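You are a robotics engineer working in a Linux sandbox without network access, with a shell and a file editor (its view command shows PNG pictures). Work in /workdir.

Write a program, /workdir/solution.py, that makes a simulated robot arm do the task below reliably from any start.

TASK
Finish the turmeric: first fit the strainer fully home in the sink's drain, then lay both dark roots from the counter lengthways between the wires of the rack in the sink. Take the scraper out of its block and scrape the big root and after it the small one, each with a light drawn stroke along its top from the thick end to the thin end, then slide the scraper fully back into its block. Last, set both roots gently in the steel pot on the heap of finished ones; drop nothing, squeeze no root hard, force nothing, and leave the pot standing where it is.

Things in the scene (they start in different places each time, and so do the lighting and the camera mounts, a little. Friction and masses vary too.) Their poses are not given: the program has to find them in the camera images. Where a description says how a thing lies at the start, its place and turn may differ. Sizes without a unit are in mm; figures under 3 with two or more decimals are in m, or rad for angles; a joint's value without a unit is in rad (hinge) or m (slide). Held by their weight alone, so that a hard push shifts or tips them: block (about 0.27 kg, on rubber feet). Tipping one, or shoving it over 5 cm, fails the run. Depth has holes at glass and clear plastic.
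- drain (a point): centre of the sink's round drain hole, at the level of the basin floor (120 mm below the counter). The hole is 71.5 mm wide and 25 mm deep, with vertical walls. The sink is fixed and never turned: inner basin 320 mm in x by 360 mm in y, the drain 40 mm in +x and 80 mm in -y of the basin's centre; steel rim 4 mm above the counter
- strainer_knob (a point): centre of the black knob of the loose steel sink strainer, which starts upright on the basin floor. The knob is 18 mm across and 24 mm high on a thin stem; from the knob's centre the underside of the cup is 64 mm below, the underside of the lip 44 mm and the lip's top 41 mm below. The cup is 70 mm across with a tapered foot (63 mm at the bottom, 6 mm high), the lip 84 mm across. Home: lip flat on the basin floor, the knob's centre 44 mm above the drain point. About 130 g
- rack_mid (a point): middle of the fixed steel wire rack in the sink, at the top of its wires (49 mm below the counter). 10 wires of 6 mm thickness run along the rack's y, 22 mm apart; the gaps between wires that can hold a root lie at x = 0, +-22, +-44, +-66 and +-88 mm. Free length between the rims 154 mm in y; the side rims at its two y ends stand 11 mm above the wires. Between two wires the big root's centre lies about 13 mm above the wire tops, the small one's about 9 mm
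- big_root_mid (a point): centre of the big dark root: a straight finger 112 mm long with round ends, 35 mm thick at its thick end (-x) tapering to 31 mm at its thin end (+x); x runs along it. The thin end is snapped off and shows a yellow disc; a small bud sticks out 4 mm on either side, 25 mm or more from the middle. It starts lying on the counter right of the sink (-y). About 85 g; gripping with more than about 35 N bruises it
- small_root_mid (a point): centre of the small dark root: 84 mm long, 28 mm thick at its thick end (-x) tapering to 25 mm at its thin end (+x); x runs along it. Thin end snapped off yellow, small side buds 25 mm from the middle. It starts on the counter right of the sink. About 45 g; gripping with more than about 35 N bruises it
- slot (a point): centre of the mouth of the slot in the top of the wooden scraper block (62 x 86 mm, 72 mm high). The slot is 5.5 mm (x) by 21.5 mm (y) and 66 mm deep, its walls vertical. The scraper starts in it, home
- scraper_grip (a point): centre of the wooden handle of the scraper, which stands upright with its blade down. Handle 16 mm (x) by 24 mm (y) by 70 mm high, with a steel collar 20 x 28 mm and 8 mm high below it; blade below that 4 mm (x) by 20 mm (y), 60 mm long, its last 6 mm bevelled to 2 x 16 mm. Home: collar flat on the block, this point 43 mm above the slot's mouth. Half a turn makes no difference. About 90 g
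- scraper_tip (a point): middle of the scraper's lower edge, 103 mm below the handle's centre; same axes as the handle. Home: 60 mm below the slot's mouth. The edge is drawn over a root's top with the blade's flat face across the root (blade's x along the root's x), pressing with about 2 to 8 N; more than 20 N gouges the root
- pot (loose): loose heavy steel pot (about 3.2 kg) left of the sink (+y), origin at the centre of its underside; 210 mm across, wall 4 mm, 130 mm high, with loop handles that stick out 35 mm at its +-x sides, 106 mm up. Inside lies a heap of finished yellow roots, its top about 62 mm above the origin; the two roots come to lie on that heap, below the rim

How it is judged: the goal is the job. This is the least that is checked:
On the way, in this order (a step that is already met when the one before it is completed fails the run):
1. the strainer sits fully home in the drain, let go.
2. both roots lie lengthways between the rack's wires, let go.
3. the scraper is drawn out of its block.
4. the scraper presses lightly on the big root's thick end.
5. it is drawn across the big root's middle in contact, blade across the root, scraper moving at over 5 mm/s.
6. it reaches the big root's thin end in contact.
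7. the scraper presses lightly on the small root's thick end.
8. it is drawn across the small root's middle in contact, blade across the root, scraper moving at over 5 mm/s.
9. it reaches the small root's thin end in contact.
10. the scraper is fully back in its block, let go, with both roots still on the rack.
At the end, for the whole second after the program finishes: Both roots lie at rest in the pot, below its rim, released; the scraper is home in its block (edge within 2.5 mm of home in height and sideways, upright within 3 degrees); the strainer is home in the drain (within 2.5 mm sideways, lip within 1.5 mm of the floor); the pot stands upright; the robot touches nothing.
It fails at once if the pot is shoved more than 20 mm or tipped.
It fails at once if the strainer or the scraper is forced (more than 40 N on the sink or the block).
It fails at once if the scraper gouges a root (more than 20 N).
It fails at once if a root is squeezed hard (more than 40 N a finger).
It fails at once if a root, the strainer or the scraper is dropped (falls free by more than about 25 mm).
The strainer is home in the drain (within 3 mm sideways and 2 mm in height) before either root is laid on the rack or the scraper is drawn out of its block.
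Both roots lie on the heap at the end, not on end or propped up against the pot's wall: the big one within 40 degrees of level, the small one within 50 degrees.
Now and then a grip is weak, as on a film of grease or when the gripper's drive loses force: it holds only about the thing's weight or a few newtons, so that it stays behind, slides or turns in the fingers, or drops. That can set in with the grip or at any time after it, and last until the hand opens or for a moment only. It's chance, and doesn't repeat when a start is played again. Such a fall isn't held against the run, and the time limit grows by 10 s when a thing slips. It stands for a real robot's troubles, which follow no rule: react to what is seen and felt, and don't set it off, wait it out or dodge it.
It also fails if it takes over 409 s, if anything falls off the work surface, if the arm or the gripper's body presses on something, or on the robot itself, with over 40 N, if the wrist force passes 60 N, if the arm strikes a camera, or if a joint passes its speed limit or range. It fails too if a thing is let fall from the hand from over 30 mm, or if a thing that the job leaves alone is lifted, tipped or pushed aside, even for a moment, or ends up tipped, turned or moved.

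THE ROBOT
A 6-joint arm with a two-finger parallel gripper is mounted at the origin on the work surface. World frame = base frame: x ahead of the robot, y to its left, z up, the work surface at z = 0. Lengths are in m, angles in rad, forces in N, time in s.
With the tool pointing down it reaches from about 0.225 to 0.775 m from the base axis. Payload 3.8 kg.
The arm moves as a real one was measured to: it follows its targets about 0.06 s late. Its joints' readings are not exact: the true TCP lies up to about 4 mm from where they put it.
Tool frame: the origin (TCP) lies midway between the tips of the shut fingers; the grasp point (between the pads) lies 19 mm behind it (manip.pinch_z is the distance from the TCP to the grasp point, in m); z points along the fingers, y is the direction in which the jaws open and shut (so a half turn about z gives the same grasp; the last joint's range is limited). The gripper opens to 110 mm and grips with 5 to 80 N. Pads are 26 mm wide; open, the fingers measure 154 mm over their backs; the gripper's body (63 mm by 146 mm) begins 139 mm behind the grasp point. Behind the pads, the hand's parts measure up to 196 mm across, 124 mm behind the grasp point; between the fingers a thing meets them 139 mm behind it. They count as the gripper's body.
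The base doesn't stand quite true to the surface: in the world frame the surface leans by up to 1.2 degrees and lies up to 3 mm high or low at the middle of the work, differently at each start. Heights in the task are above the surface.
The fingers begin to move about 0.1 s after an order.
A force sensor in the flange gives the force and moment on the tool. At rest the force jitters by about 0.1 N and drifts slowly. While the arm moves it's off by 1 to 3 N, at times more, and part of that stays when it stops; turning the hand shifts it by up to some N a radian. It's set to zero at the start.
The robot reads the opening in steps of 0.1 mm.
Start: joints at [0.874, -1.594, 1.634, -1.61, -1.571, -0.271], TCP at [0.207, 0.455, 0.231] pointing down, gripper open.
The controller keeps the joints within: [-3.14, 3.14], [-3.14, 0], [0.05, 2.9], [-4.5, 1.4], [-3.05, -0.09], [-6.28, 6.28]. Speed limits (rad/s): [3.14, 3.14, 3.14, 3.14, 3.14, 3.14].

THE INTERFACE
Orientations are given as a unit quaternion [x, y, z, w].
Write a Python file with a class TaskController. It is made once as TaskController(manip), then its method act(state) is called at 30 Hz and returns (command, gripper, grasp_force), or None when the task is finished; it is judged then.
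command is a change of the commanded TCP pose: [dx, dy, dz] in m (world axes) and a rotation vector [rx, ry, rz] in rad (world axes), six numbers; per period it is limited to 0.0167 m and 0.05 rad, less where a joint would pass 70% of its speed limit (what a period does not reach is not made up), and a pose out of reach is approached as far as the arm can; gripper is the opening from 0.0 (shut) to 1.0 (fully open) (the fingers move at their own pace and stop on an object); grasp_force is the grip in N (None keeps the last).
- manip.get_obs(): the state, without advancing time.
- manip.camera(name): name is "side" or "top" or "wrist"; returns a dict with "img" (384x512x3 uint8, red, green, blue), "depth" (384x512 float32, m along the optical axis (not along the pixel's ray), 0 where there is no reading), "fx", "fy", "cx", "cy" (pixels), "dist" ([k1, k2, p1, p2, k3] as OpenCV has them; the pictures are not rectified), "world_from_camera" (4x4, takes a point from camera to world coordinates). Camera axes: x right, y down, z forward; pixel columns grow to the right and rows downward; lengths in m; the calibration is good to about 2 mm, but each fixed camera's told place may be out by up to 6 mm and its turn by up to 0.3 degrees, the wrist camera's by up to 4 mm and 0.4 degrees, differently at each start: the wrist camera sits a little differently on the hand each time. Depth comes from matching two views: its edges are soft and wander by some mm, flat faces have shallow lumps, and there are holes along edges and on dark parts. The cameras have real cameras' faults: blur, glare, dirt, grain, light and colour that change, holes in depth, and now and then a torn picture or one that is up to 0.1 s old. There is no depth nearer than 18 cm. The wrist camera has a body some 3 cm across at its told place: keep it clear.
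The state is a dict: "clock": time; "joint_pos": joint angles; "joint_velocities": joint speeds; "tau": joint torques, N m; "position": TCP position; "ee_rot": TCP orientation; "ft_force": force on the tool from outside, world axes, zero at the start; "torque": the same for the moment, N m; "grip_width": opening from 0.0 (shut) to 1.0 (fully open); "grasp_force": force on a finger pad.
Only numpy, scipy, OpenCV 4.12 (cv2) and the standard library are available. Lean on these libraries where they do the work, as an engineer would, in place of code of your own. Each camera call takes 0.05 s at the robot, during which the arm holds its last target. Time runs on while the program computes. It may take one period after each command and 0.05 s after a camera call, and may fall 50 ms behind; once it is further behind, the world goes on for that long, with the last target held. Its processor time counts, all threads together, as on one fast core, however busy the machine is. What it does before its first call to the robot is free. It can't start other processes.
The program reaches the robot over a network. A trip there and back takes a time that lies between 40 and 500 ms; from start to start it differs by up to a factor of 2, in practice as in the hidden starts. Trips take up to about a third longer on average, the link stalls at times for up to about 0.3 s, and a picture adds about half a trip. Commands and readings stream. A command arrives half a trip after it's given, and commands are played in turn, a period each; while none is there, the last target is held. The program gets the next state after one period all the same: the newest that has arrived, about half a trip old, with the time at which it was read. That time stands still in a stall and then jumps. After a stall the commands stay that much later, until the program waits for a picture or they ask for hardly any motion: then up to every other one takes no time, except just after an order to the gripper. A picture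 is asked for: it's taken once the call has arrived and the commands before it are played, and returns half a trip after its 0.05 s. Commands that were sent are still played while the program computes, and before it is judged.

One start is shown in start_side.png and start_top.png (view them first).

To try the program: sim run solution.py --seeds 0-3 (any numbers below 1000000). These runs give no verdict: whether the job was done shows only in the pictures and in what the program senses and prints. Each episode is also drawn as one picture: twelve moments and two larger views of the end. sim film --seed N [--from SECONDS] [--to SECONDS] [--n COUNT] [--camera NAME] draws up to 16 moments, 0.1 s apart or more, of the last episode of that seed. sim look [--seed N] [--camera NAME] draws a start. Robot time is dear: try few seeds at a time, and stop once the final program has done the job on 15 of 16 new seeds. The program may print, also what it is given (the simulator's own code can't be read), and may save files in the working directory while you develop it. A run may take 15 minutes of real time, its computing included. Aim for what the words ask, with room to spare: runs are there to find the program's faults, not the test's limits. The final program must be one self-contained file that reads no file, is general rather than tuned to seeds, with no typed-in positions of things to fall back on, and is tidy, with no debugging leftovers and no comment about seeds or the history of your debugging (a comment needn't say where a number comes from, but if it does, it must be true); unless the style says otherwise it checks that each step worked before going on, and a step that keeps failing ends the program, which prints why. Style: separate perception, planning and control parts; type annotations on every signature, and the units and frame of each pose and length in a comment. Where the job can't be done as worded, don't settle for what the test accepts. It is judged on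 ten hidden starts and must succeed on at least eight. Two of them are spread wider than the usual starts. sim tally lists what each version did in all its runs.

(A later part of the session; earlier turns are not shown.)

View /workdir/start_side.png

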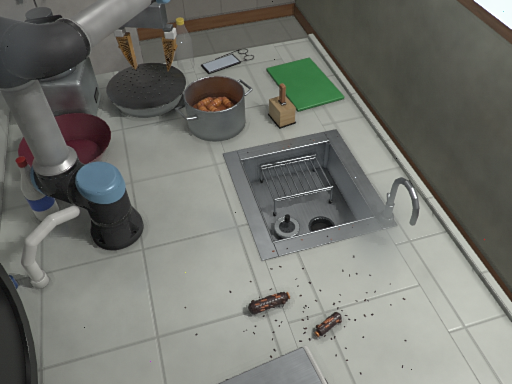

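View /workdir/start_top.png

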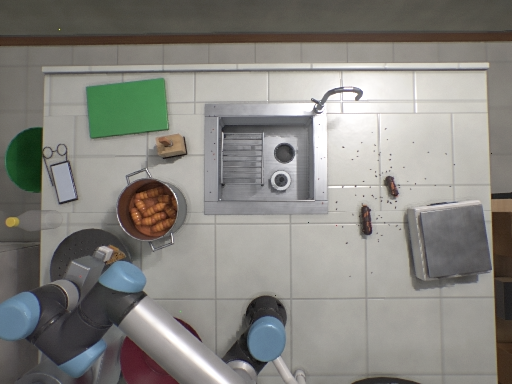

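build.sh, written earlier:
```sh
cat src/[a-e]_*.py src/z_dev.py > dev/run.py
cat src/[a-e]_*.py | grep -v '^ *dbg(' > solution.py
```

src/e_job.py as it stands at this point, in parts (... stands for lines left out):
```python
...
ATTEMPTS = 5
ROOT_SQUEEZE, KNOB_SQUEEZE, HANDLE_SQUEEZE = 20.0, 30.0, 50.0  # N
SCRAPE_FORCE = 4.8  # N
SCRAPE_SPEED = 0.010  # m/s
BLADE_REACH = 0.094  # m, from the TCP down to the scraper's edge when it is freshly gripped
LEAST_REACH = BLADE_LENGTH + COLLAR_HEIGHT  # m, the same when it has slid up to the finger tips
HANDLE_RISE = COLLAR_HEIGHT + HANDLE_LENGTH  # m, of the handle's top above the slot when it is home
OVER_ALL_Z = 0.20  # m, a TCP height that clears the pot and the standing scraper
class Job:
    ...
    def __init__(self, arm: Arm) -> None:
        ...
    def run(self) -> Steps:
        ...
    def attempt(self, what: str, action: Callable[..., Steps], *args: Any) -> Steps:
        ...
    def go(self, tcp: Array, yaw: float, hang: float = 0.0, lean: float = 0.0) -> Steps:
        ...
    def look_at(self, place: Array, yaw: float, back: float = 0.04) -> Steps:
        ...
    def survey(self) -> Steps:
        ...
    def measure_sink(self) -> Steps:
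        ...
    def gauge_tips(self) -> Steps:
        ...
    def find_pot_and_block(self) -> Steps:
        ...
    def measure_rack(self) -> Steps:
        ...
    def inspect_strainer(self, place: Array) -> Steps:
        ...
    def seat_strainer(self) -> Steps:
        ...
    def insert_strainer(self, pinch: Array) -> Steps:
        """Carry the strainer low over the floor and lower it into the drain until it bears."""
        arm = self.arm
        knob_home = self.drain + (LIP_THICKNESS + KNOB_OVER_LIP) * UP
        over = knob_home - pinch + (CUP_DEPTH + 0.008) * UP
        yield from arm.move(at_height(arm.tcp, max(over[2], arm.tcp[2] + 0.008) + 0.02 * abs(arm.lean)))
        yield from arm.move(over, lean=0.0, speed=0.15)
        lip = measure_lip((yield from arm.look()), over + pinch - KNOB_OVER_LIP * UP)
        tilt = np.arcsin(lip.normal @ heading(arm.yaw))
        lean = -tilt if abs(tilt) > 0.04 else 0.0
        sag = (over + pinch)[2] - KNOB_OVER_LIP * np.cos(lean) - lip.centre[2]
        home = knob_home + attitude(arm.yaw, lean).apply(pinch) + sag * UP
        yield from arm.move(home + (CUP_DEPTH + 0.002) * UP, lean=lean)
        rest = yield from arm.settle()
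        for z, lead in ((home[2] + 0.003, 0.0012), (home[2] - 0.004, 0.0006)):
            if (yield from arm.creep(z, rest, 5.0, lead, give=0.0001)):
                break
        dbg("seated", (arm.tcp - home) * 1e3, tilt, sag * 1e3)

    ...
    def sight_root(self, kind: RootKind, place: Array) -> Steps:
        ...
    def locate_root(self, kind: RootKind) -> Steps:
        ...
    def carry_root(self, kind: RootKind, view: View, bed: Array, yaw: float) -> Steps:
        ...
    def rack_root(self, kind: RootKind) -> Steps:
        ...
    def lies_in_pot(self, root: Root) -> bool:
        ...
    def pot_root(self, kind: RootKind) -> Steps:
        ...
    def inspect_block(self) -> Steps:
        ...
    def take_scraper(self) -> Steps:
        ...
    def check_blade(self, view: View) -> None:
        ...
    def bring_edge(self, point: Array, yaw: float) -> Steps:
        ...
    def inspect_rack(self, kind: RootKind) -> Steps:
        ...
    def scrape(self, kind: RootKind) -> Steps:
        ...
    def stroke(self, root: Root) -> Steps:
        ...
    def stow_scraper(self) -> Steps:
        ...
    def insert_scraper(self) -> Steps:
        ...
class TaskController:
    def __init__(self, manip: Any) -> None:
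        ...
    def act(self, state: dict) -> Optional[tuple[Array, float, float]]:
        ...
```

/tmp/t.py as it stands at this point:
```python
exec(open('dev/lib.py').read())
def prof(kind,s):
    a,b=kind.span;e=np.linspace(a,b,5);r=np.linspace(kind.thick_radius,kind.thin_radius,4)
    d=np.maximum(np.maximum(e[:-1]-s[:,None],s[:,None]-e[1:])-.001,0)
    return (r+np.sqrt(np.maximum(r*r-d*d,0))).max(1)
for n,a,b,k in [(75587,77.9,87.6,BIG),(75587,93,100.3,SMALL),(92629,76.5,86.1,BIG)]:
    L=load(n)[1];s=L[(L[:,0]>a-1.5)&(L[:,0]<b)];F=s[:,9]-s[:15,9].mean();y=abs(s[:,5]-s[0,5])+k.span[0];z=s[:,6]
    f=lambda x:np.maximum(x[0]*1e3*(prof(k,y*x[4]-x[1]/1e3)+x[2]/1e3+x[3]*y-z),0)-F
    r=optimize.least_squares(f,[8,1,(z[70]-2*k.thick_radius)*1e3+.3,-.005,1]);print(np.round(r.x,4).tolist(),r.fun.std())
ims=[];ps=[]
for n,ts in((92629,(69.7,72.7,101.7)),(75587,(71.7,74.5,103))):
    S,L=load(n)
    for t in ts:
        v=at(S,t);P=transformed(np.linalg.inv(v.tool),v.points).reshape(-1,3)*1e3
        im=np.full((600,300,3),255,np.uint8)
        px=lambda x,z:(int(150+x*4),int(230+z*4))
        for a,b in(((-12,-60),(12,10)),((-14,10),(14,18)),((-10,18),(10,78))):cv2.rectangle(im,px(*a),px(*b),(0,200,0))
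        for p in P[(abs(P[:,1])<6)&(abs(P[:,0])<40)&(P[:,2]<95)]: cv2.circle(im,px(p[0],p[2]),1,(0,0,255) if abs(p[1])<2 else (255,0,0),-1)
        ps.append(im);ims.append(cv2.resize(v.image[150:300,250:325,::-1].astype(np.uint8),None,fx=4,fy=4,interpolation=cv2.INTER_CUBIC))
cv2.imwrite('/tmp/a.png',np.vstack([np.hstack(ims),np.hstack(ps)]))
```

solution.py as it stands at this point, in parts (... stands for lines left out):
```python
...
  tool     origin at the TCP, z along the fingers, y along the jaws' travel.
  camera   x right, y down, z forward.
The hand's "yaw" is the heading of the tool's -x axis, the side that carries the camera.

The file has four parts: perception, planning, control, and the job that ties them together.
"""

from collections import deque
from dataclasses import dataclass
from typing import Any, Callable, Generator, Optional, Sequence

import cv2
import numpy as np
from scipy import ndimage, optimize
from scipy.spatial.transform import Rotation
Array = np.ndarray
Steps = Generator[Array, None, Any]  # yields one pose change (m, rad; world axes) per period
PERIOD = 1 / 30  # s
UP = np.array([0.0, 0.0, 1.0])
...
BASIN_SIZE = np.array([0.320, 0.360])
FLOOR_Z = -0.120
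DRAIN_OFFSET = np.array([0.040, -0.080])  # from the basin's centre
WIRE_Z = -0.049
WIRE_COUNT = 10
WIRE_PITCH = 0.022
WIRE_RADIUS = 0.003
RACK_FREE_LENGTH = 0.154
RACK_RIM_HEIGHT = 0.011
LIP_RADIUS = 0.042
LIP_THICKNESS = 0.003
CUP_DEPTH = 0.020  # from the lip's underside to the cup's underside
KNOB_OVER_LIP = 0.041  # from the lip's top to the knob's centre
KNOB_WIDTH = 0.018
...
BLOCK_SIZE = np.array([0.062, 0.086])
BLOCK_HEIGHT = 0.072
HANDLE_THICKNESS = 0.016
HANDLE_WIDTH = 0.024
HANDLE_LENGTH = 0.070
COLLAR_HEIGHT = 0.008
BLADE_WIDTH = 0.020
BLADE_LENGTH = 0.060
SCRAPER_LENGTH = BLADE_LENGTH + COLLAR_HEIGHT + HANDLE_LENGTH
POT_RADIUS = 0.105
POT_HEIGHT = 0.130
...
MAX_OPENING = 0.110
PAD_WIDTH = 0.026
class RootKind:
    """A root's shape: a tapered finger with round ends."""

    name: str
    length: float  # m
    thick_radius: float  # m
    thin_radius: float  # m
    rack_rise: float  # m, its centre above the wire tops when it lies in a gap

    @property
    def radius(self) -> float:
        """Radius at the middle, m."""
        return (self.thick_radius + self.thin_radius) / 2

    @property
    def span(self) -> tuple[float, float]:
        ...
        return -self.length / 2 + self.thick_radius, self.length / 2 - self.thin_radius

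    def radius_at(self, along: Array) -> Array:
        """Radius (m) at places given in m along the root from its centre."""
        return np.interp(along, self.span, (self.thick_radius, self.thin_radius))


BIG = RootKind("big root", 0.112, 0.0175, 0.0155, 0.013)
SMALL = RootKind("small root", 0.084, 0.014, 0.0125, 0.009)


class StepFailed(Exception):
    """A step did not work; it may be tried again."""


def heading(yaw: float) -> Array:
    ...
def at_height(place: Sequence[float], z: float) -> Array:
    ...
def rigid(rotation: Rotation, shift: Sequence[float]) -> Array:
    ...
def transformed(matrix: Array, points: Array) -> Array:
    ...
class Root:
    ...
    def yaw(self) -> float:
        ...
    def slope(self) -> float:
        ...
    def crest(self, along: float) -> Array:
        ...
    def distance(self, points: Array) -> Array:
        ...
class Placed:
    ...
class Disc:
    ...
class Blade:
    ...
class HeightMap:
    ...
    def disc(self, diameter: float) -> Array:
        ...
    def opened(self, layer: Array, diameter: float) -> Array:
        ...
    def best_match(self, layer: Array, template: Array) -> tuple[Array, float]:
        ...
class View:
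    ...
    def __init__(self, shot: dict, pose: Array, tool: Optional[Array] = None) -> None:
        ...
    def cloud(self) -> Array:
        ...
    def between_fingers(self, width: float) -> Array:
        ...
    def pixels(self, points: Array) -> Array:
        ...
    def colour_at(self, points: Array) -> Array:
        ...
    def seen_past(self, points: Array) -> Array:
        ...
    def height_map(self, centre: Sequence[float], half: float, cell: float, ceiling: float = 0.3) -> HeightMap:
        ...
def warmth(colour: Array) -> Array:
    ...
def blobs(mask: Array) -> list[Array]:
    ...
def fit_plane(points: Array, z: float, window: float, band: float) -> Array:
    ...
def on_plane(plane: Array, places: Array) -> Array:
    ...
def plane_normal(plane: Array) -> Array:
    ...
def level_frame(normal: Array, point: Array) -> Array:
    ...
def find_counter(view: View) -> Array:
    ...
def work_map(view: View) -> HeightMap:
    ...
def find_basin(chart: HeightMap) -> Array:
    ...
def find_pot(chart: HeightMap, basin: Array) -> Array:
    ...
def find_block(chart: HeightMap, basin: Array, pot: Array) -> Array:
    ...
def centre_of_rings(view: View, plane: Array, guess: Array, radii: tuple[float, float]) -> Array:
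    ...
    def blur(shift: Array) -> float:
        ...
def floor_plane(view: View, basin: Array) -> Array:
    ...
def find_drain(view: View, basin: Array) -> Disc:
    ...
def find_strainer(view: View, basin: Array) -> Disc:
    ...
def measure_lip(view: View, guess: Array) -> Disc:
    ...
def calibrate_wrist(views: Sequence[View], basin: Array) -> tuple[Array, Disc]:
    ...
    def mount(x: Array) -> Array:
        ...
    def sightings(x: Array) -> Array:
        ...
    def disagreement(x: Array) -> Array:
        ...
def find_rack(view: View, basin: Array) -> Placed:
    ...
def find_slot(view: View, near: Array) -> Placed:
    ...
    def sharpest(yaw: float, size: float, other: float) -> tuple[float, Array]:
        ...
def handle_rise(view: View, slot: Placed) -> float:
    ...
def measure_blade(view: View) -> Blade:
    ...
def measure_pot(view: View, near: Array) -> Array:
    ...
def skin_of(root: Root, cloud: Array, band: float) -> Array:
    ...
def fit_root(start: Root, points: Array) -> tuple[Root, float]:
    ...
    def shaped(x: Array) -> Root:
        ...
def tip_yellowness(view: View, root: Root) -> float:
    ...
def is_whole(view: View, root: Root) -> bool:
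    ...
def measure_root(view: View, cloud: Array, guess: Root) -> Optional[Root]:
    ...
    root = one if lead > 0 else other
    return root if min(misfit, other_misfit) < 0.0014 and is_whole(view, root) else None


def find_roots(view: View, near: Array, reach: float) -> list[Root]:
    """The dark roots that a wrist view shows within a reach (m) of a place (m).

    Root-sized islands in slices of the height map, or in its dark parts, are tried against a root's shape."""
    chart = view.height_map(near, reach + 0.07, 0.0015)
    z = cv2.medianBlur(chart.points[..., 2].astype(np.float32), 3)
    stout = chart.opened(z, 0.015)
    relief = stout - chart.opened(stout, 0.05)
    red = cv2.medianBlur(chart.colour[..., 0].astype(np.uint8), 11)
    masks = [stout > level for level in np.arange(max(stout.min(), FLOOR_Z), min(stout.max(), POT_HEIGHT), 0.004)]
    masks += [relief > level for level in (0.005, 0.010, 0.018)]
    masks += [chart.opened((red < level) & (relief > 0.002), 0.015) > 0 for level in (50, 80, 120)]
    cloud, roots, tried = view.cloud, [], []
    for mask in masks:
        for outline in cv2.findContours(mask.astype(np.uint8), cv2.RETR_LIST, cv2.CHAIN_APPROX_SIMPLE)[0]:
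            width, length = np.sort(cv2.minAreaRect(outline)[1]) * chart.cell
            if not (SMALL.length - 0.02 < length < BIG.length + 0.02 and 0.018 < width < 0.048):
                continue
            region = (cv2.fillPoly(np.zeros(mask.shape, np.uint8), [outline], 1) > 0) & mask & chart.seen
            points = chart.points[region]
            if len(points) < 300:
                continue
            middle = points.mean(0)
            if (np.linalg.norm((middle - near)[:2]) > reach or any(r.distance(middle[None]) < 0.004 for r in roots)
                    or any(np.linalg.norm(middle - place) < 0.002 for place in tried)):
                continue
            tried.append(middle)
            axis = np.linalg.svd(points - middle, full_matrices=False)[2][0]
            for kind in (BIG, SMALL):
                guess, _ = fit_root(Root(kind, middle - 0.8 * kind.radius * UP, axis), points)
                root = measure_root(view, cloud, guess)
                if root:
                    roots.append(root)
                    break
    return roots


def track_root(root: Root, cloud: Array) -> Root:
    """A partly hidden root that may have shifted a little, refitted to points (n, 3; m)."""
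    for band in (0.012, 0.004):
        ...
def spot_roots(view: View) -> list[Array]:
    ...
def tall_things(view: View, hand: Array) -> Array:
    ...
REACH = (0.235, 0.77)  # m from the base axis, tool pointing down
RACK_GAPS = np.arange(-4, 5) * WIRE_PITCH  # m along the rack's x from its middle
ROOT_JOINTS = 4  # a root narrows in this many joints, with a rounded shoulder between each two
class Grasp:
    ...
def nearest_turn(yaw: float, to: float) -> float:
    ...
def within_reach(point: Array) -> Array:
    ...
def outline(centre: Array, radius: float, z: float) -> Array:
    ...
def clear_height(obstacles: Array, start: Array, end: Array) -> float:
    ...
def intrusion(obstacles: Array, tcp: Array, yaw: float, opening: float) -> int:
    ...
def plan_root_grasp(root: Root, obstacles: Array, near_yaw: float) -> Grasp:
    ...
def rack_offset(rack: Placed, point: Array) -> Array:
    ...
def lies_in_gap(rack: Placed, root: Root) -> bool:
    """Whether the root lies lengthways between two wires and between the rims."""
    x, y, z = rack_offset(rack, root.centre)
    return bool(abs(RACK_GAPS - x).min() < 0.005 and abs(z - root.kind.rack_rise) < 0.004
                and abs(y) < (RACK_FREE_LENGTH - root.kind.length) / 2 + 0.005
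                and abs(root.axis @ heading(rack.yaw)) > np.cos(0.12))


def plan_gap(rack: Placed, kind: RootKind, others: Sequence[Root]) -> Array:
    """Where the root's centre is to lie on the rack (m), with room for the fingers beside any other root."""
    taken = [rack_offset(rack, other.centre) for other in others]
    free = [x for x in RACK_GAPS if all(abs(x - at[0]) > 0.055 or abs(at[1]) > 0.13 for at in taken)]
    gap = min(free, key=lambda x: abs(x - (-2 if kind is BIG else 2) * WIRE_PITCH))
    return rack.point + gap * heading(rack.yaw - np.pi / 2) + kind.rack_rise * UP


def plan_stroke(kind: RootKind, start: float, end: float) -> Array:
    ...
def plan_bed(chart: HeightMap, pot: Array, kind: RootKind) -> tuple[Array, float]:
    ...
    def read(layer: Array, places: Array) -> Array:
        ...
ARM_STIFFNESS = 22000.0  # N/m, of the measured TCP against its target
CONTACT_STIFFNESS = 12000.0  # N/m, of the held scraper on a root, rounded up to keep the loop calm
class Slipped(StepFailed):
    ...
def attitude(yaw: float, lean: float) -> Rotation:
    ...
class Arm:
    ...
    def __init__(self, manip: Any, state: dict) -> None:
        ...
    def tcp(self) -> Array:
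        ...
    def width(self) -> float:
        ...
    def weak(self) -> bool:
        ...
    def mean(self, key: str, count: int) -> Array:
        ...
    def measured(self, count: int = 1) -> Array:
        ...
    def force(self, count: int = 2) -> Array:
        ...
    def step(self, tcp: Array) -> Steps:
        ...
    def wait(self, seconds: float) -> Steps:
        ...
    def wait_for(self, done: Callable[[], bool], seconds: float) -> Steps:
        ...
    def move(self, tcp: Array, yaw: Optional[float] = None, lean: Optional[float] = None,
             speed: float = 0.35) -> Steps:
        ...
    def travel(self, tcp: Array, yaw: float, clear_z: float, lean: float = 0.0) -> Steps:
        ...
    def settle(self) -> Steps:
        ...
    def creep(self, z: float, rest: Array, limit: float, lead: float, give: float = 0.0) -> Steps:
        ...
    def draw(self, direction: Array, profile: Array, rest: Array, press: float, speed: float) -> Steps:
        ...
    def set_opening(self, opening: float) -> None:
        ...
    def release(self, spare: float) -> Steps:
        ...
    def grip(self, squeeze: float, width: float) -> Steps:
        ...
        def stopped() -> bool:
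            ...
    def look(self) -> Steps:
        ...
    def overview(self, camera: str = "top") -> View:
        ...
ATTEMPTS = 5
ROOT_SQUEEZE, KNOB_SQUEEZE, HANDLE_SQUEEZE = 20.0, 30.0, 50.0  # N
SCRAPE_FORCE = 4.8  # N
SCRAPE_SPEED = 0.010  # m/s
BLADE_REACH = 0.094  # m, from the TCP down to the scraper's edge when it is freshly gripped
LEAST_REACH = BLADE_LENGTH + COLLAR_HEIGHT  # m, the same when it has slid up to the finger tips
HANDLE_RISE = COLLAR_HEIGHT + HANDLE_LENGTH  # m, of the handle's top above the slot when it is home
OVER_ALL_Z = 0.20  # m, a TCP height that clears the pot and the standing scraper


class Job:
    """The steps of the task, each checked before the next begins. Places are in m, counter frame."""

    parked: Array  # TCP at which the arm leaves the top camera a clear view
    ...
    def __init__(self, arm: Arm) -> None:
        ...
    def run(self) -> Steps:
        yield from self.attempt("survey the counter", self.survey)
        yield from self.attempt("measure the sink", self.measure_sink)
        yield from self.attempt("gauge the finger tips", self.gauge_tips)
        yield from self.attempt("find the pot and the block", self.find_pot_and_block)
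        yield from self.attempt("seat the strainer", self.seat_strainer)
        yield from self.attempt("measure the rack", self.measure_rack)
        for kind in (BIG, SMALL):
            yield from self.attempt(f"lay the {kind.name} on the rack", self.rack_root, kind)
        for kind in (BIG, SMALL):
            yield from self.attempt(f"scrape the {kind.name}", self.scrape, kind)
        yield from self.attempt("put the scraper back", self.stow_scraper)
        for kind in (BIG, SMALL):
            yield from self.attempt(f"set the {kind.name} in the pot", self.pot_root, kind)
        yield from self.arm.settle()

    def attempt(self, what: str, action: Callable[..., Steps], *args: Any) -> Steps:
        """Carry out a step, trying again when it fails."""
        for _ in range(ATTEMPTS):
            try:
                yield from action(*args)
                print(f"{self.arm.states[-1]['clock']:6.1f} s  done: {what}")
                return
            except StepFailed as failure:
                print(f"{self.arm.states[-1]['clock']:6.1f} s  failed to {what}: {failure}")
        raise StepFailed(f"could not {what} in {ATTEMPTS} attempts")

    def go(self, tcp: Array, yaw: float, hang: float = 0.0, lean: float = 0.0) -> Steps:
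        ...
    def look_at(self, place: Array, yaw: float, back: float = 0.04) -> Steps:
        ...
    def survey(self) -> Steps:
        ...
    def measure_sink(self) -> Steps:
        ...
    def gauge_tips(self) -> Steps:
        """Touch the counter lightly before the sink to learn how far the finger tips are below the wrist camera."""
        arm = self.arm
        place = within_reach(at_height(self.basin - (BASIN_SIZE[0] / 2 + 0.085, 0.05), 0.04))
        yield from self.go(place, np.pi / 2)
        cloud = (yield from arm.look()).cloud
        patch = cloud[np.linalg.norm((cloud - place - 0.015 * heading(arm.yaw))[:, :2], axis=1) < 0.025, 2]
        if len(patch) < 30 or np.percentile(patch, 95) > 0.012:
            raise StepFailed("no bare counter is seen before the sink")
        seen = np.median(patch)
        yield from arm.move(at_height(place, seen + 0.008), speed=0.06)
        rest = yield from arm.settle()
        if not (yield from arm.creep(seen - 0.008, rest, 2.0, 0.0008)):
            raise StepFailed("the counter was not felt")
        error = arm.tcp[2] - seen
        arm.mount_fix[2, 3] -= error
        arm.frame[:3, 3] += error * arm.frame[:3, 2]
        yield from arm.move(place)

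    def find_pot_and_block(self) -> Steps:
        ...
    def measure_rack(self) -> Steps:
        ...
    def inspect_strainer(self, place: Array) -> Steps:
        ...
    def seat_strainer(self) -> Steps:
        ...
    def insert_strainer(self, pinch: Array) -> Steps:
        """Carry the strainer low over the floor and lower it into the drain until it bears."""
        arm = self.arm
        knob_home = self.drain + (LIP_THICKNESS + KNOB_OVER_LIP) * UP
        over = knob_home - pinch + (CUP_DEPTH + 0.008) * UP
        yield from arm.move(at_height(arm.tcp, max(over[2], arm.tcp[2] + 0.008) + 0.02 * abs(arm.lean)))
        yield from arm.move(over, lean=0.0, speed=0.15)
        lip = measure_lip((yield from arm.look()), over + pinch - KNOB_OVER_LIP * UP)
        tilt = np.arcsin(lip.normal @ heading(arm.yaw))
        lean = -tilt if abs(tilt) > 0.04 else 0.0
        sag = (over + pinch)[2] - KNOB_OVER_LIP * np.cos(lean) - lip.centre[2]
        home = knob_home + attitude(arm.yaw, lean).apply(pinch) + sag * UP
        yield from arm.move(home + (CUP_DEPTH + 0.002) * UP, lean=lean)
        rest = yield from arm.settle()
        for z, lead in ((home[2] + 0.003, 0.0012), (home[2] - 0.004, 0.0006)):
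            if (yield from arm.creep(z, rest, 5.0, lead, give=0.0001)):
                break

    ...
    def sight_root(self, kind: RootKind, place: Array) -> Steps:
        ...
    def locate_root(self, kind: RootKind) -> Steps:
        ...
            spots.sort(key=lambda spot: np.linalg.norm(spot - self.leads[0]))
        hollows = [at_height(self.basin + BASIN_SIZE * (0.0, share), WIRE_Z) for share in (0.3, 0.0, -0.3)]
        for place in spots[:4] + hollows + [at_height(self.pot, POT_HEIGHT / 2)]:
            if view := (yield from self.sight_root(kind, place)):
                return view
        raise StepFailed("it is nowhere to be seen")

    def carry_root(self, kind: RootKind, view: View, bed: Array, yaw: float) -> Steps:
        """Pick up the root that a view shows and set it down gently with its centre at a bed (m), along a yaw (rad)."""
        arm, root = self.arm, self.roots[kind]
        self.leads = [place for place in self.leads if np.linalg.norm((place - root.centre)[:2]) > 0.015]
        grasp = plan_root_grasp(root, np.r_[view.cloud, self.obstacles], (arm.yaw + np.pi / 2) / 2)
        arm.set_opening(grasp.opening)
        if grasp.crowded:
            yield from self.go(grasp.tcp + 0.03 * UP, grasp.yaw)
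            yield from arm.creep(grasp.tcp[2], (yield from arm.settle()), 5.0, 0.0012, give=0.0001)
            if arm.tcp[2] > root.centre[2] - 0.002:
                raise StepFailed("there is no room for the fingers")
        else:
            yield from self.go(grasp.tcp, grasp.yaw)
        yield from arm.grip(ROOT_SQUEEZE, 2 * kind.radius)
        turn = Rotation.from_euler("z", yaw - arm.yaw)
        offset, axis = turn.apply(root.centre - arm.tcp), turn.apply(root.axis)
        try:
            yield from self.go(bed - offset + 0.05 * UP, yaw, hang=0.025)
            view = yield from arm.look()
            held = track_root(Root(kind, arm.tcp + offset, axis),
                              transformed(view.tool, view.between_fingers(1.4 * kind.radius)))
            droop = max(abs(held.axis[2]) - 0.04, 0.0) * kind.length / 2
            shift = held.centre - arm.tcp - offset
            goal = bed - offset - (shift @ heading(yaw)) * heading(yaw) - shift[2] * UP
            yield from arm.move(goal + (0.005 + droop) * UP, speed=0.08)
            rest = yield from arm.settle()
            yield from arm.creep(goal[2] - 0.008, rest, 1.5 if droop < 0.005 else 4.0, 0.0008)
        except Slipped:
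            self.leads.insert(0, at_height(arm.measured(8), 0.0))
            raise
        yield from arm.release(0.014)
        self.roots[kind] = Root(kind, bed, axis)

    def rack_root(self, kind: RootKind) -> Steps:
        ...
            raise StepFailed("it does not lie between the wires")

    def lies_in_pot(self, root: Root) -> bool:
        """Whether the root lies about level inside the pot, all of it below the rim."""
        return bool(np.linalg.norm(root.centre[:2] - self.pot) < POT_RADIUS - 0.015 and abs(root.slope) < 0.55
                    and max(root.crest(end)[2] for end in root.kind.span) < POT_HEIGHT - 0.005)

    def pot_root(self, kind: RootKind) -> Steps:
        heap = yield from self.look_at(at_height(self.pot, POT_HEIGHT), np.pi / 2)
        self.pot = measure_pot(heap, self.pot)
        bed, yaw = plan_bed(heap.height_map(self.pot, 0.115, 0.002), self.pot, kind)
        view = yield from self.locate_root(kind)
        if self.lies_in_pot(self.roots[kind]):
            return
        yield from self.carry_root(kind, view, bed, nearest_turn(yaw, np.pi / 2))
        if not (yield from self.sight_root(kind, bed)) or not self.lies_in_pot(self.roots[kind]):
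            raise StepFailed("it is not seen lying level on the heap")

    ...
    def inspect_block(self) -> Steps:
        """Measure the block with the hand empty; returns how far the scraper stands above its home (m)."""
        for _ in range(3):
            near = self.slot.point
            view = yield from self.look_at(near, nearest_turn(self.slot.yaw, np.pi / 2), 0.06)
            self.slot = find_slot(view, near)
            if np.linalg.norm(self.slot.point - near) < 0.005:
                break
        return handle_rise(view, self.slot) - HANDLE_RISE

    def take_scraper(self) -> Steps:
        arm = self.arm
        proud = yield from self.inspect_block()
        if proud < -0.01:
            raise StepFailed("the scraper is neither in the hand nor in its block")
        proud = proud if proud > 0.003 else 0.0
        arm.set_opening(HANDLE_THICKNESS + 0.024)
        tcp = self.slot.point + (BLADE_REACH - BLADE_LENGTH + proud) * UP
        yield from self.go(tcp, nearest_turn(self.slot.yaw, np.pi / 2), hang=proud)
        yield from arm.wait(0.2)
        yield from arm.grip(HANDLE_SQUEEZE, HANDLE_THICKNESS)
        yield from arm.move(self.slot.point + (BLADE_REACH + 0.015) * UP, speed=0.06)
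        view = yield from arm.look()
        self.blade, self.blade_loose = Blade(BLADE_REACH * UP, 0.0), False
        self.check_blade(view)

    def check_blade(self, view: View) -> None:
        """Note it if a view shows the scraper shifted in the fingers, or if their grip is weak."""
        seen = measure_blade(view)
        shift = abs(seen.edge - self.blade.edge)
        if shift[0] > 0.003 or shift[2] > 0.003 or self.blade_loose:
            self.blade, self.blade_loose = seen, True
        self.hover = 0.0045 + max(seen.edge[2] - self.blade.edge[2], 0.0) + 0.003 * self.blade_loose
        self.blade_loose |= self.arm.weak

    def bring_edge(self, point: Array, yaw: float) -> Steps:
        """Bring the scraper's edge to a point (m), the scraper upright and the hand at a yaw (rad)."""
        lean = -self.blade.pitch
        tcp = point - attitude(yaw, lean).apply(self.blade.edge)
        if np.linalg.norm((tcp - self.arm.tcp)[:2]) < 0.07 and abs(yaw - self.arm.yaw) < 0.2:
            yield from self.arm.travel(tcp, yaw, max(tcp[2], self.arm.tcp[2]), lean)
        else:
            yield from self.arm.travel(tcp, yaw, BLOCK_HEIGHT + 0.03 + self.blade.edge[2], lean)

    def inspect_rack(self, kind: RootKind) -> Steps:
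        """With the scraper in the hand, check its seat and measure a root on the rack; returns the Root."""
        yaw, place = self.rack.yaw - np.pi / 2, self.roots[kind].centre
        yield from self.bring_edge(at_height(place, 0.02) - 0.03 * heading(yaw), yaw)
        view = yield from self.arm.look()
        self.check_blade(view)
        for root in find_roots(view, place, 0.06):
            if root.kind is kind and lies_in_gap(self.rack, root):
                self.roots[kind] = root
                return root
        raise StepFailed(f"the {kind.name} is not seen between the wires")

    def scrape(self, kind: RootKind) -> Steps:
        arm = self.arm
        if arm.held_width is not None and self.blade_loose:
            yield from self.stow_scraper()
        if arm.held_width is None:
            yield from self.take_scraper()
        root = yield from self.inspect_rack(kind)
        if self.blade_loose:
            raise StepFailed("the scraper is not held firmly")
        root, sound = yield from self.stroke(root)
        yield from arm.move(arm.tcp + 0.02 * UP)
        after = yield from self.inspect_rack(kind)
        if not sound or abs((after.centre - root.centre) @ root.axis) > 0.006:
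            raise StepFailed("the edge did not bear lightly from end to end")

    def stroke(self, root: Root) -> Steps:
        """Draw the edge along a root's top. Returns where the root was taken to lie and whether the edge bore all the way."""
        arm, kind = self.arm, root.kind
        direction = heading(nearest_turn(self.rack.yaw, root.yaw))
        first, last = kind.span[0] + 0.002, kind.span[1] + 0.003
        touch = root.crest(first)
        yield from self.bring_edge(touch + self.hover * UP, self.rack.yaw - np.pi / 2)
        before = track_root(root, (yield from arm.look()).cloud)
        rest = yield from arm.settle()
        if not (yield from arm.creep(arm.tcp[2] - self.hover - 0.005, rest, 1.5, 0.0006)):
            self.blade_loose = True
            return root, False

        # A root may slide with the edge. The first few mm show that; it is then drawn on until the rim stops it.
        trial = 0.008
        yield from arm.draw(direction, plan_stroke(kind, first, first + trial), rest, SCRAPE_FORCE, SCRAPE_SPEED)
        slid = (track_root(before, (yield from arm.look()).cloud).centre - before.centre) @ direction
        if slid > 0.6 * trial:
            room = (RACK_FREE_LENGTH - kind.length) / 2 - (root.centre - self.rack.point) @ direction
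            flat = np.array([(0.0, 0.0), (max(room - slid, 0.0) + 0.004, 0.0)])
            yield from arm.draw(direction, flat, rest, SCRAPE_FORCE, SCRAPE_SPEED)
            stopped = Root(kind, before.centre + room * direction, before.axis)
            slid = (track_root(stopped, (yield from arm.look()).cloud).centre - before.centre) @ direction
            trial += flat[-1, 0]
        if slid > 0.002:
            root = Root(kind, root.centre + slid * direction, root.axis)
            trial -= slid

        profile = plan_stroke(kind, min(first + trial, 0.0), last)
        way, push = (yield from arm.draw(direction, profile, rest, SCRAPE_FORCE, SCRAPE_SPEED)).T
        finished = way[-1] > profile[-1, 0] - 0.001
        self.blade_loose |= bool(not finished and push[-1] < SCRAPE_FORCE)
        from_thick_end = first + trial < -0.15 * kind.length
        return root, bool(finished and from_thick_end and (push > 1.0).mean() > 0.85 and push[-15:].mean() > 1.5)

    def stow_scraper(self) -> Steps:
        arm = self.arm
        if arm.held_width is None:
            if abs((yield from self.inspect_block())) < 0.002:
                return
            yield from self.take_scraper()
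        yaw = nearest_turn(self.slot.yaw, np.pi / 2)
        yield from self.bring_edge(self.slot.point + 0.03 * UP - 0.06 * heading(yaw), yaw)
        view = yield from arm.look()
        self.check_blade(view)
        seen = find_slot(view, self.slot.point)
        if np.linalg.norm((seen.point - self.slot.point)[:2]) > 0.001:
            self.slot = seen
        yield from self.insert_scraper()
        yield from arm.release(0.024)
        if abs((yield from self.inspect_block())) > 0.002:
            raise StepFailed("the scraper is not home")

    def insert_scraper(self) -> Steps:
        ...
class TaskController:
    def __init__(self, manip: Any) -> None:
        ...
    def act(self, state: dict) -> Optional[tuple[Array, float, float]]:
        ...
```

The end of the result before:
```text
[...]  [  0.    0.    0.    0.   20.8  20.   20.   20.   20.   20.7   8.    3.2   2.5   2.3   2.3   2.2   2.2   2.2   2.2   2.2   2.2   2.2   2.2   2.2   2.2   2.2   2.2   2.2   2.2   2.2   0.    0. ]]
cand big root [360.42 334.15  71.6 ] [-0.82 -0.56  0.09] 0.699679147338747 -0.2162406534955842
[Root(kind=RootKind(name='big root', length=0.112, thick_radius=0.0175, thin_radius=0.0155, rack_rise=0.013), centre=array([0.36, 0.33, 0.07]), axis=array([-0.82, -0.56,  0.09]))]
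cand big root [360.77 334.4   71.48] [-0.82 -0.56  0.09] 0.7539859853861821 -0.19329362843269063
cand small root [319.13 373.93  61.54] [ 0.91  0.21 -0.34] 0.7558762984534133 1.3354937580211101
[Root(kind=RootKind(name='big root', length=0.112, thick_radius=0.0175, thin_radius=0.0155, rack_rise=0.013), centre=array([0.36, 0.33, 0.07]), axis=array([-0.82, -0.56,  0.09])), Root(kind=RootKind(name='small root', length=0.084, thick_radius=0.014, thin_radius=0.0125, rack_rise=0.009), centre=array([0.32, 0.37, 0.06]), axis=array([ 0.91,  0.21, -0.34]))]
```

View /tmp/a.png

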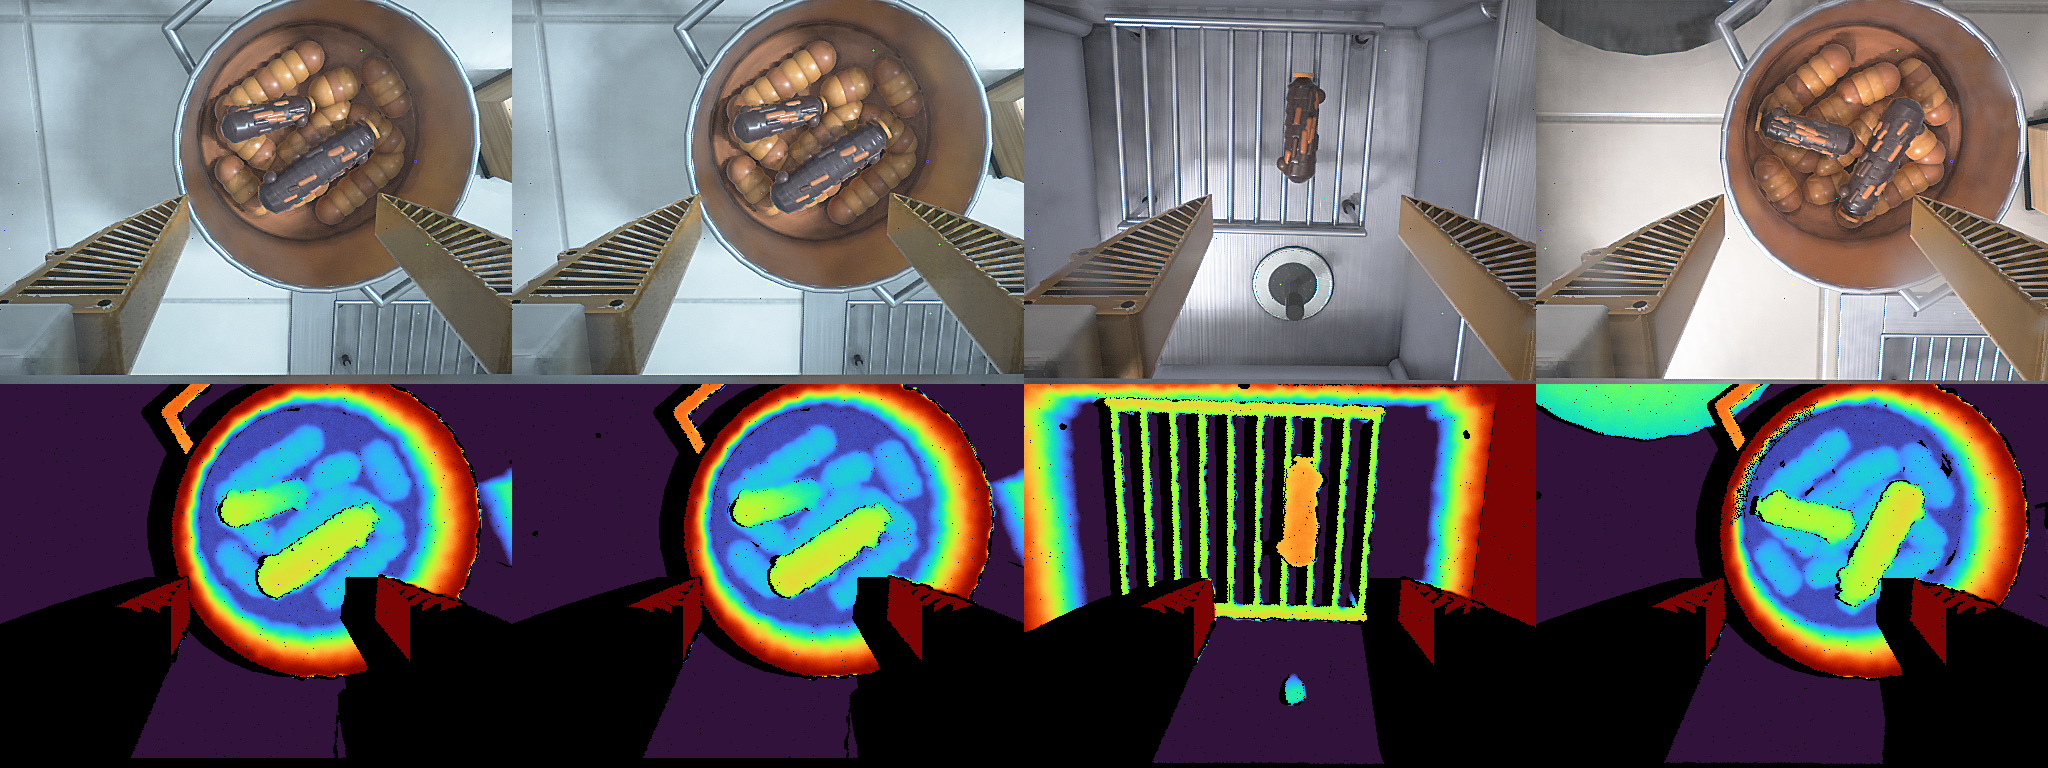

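```bash
cd /workdir; cat > /tmp/e.py <<'EOF'
exec(open('dev/ed.py').read())
sub(A,'''when it lies in a gap
''','''when it lies in a gap
    max_slope: float  # rad, the steepest it is left lying on the heap
''')
sub(A,'0.0155, 0.013)','0.0155, 0.013, 0.55)');sub(A,'0.0125, 0.009)','0.0125, 0.009, 0.7)')
sub(B,'''for level in (50, 80, 120)]
''','''for level in (50, 80, 120)]
    tint = ndimage.percentile_filter(warmth(chart.colour), 35, 7)
    masks += [chart.opened((tint < level) & (z > 0.03) & (z < 0.115), 0.018) > 0 for level in (0.08, 0.12, 0.16)]
''')
sub(B,'or in its dark parts,','or in its dark or dull parts,')
between(E,'        for kind in (BIG, SMALL):\n            yield from self.attempt(f"lay','    def attempt','''        for kind in (BIG, SMALL):
            yield from self.attempt(f"lay the {kind.name} on the rack", self.rack_root, kind)
        yield from self.attempt("see that the big root is still on the rack", self.rack_root, BIG)
        for kind in (BIG, SMALL):
            yield from self.attempt(f"scrape the {kind.name}", self.scrape, kind)
        yield from self.attempt("put the scraper back", self.stow_scraper)
        for kind in (BIG, SMALL):
            yield from self.attempt(f"set the {kind.name} in the pot", self.pot_root, kind)
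        yield from self.attempt("see that the big root still lies on the heap", self.pot_root, BIG)
        yield from self.arm.settle()

''')
between(E,'        patch = cloud[np','        yield from arm.move(at_height(place, seen','''        patch = cloud[(abs(cloud - place + (0.025, 0.0, 0.0))[:, :2] < (0.045, 0.07)).all(1), 2]
        if len(patch) < 100 or np.percentile(patch, 95) > 0.015:
            raise StepFailed("no bare counter is seen before the sink")
        seen = np.median(patch)
''')
between(E,'        lip = measure_lip((yield from arm.look())','        dbg("seated"','''        lip = Disc(over + pinch - KNOB_OVER_LIP * UP, UP)
        view = yield from arm.look()
        with contextlib.suppress(StepFailed):  # glare can hide the lip; the descent is felt anyway
            lip = measure_lip(view, lip.centre)
        tilt = np.arcsin(lip.normal @ heading(arm.yaw))
        lean = np.clip(-tilt, -0.3, 0.3) if abs(tilt) > 0.04 else 0.0
        sag = np.clip((over + pinch)[2] - KNOB_OVER_LIP * np.cos(lean) - lip.centre[2], 0.0, 0.025)
        home = knob_home + attitude(arm.yaw, lean).apply(pinch) + sag * UP
        yield from arm.move(home + (CUP_DEPTH + 0.003) * UP, lean=lean)
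        rest = yield from arm.settle()
        for z, lead in ((home[2] + 0.0035, 0.0012), (home[2] - sag - 0.004, 0.0006)):
            if (yield from arm.creep(z, rest, 5.0, lead, give=0.0001)):
                break
''')
sub(A,'from collections','import contextlib\nfrom collections')
between(E,'    def carry_root','    def pot_root','''    def grasp_root(self, root: Root, view: View) -> Steps:
        arm = self.arm
        grasp = plan_root_grasp(root, np.r_[view.cloud, self.obstacles], (arm.yaw + np.pi / 2) / 2)
        dbg("grasp", grasp.opening * 1e3, grasp.yaw, grasp.crowded)
        arm.set_opening(grasp.opening)
        if grasp.crowded:
            yield from self.go(grasp.tcp + 0.03 * UP, grasp.yaw)
            yield from arm.creep(grasp.tcp[2], (yield from arm.settle()), 5.0, 0.0012, give=0.0001)
            if arm.tcp[2] > root.centre[2] - 0.003:
                raise StepFailed("there is no room for the fingers")
        else:
            yield from self.go(grasp.tcp, grasp.yaw)
        yield from arm.grip(ROOT_SQUEEZE, 2 * root.kind.radius)

    def set_down(self, held: Root, bed: Array, yaw: float) -> Steps:
        """Lower a held root until it bears, its centre at a bed (m) and the hand at a yaw (rad), and let go."""
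        arm, kind = self.arm, held.kind
        turn = Rotation.from_euler("z", yaw - arm.yaw)
        offset, axis = turn.apply(held.centre - arm.tcp), turn.apply(held.axis)
        if np.linalg.norm((bed - held.centre)[:2]) > 0.001:
            yield from self.go(bed - offset + ROOT_LIFT * UP, yaw, hang=0.025)
        view = yield from arm.look()
        seen = track_root(Root(kind, arm.tcp + offset, axis),
                          transformed(view.tool, view.between_fingers(1.4 * kind.radius)))
        droop = max(abs(seen.axis[2]) - 0.04, 0.0) * kind.length / 2
        shift = seen.centre - arm.tcp - offset
        goal = bed - offset - (shift @ heading(arm.yaw)) * heading(arm.yaw) - min(shift[2], 0.0) * UP
        yield from arm.move(goal + (0.0055 + droop) * UP, yaw, speed=0.08)
        rest = yield from arm.settle()
        yield from arm.creep(goal[2] - 0.008, rest, 1.5 if droop < 0.005 else 4.0, 0.0008)
        dbg("set down", (arm.tcp - goal)[2] * 1e3, shift * 1e3, droop * 1e3)
        yield from arm.release(0.014)
        self.roots[kind] = Root(kind, bed, axis)

    def carry_root(self, kind: RootKind, view: View, bed: Array, yaw: float) -> Steps:
        """Take the root that a view shows to a bed (m), along a yaw (rad). A weakly held root is put back instead."""
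        arm, root = self.arm, self.roots[kind]
        self.leads = [place for place in self.leads if np.linalg.norm((place - root.centre)[:2]) > 0.015]
        self.leads.append(root.centre)  # the other root may lie so close that the two looked like one
        yield from self.grasp_root(root, view)
        try:
            yield from arm.move(arm.tcp + ROOT_LIFT * UP, speed=0.1)
            held = Root(kind, root.centre + ROOT_LIFT * UP, root.axis)
            if arm.weak:
                yield from self.set_down(held, root.centre, arm.yaw)
                raise StepFailed("the grip was weak")
            yield from self.set_down(held, bed, yaw)
        except Slipped:
            self.leads.insert(0, at_height(arm.measured(4), 0.0))
            raise

    def rack_root(self, kind: RootKind) -> Steps:
        view = yield from self.locate_root(kind)
        if lies_in_gap(self.rack, self.roots[kind]):
            return
        bed = plan_gap(self.rack, kind, [root for root in self.roots.values() if root.kind is not kind])
        yield from self.carry_root(kind, view, bed, self.rack.yaw)
        if not (yield from self.sight_root(kind, bed)) or not lies_in_gap(self.rack, self.roots[kind]):
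            raise StepFailed("it is not seen lying between the wires")
        dbg("racked", rack_offset(self.rack, self.roots[kind].centre) * 1e3)

''')
sub(C,'def plan_gap(','''def lies_in_pot(pot: Array, root: Root) -> bool:
    """Whether the root lies about level in the pot whose centre is given (x, y in m), all of it below the rim."""
    return bool(np.linalg.norm(root.centre[:2] - pot) < POT_RADIUS - 0.012 and abs(root.slope) < root.kind.max_slope
                and max(root.crest(end)[2] for end in root.kind.span) < POT_HEIGHT - 0.005)


def plan_gap(''')
s=open(E).read().replace('self.lies_in_pot(','lies_in_pot(self.pot, ');open(E,'w').write(s)
sub(E,'''        for _ in range(3):
            near''','''        for _ in range(4):
            near''')
sub(E,'np.linalg.norm(self.slot.point - near) < 0.005','np.linalg.norm((self.slot.point - near)[:2]) < 0.001')
between(E,'        yield from arm.move(self.slot.point + (BLADE_REACH + 0.015)','    def check_blade','''        yield from arm.move(tcp + max(BLADE_LENGTH / 3 - proud, 0.0) * UP, speed=0.04)
        self.blade, self.blade_loose = Blade(BLADE_REACH * UP, 0.0), False
        self.check_blade((yield from arm.look()))
        if self.blade_loose:
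            yield from arm.creep(tcp[2] - proud, (yield from arm.settle()), 3.0, 0.0015)
            yield from arm.release(0.024)
            raise StepFailed("the scraper is not held firmly")
        yield from arm.move(self.slot.point + (BLADE_REACH + 0.015) * UP, speed=0.06)

''')
sub(E,'BLOCK_HEIGHT + 0.03 + self.blade.edge[2]','EDGE_TRAVEL_Z + self.blade.edge[2]')
sub(E,'OVER_ALL_Z = 0.20  # m, a TCP height that clears the pot and the standing scraper','EDGE_TRAVEL_Z = POT_HEIGHT + 0.012  # m, height of the edge between block and rack')
between(E,'    def inspect_rack','        root, sound =','''    def inspect_rack(self, kind: RootKind) -> Steps:
        """With the scraper in the hand, check its seat and measure a root on the rack; returns the Root.
        If the root has left its gap, the scraper is put away and the root laid again."""
        yaw, place = self.rack.yaw - np.pi / 2, self.roots[kind].centre
        for back in (0.03, 0.045, 0.06):
            yield from self.bring_edge(at_height(place, 0.025) - back * heading(yaw), yaw)
            view = yield from self.arm.look()
            self.check_blade(view)
            for root in find_roots(view, place, 0.06):
                if root.kind is kind and lies_in_gap(self.rack, root):
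                    self.roots[kind] = root
                    return root
        yield from self.stow_scraper()
        yield from self.rack_root(kind)
        raise StepFailed("it was not seen between the wires")

    def scrape(self, kind: RootKind) -> Steps:
        arm = self.arm
        if arm.held_width is not None and self.blade_loose:
            yield from self.stow_scraper()
        if arm.held_width is None:
            yield from self.take_scraper()
        root = yield from self.inspect_rack(kind)
        if self.blade_loose:
            raise StepFailed("the scraper is not held firmly")
''')
sub(E,'''        touch = root.crest(first)
''','''        touch = root.crest(kind.span[0]) + 0.0015 * UP
''')
sub(E,'''        before = track_root(root, (yield from arm.look()).cloud)
''','''        view = yield from arm.look()
        self.check_blade(view)
        if self.blade_loose:
            return root, False
        before = track_root(root, view.cloud)
''')
sub(E,'''        finished = way[-1] > profile[-1, 0] - 0.001
        self.blade_loose |= bool(not finished and push[-1] < SCRAPE_FORCE)''','''        finished = way[-1] > profile[-1, 0] - 0.001
        self.blade_loose |= bool(not finished and push[-1] < SCRAPE_FORCE)''')
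sub(E,'''        slid = (track_root(before, (yield from arm.look()).cloud).centre - before.centre) @ direction
''','''        view = yield from arm.look()
        self.check_blade(view)
        if self.blade_loose:
            return root, False
        slid = (track_root(before, view.cloud).centre - before.centre) @ direction
''')
sub(E,'self.slot.point + 0.03 * UP - 0.06 * heading(yaw)','at_height(self.slot.point, EDGE_TRAVEL_Z) - 0.06 * heading(yaw)')
EOF
python3 /tmp/e.py; sh build.sh
cat > dev/snap.py <<'E'
import pickle
class TaskController:
    def __init__(s,m): s.m=m
    def act(s,st):
        c=s.m.camera('top'); n=int(abs(c['world_from_camera'][:3,3].sum())*1e6)%100000; print(n)
        pickle.dump(c,open(f'data/top_{n}.pkl','wb'))
E
sim run dev/snap.py --seeds 10-33 | grep -v 'peaks\|printed\|drawn' | paste - - | tr -s ' \t' ' ' | cut -d' ' -f2,6- | tr '\n' ' '
cat > /tmp/t.py <<'E'
exec(open('dev/lib.py').read())
ims=[]
for f in sorted(glob.glob('data/top_*.pkl')):
    c=pickle.load(open(f,'rb'));W=find_counter(View(c,c['world_from_camera']));v=View(c,np.linalg.inv(W)@c['world_from_camera'])
    ch=work_map(v);b=find_basin(ch);p=find_pot(ch,b);k=find_block(ch,b,p);sp=[s for s in spot_roots(v) if s[1]<b[1]-.18]
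    im=c['img'][...,::-1].copy()
    for r,cc in v.pixels(tall_things(v,np.array([.207,.455,.23]))).T[::3]: im[int(r),int(cc)]=(255,255,0)
    for q,col in[(at_height(b,0),(0,255,0)),(at_height(p,.06),(0,255,0)),(at_height(k,.07),(255,0,0))]+[(s,(0,0,255) if i else (0,255,255)) for i,s in enumerate(sp)]:
        r,cc=v.pixels(q)[:,0];cv2.circle(im,(int(cc),int(r)),6,col,2)
    im=im[80:300,70:450].copy();cv2.putText(im,f[9:-4],(2,12),0,.45,(0,0,255));ims.append(im)
cv2.imwrite('/tmp/a.png',np.vstack([np.hstack(ims[i:i+4]) for i in range(0,24,4)]))
E
python3 /tmp/t.py
```

View /tmp/a.png

```text
10: 25630 11: 83742 12: 94523 13: 25163 14: 4627 15: 70365 16: 86041 17: 96118 18: 62545 19: 77739 20: 35094 21: 50930 22: 63995 23: 24668 24: 79712 25: 5609 26: 47174 27: 83816 28: 98730 29: 2712 30: 45710 31: 75461 32: 80232 33: 8541 run
```

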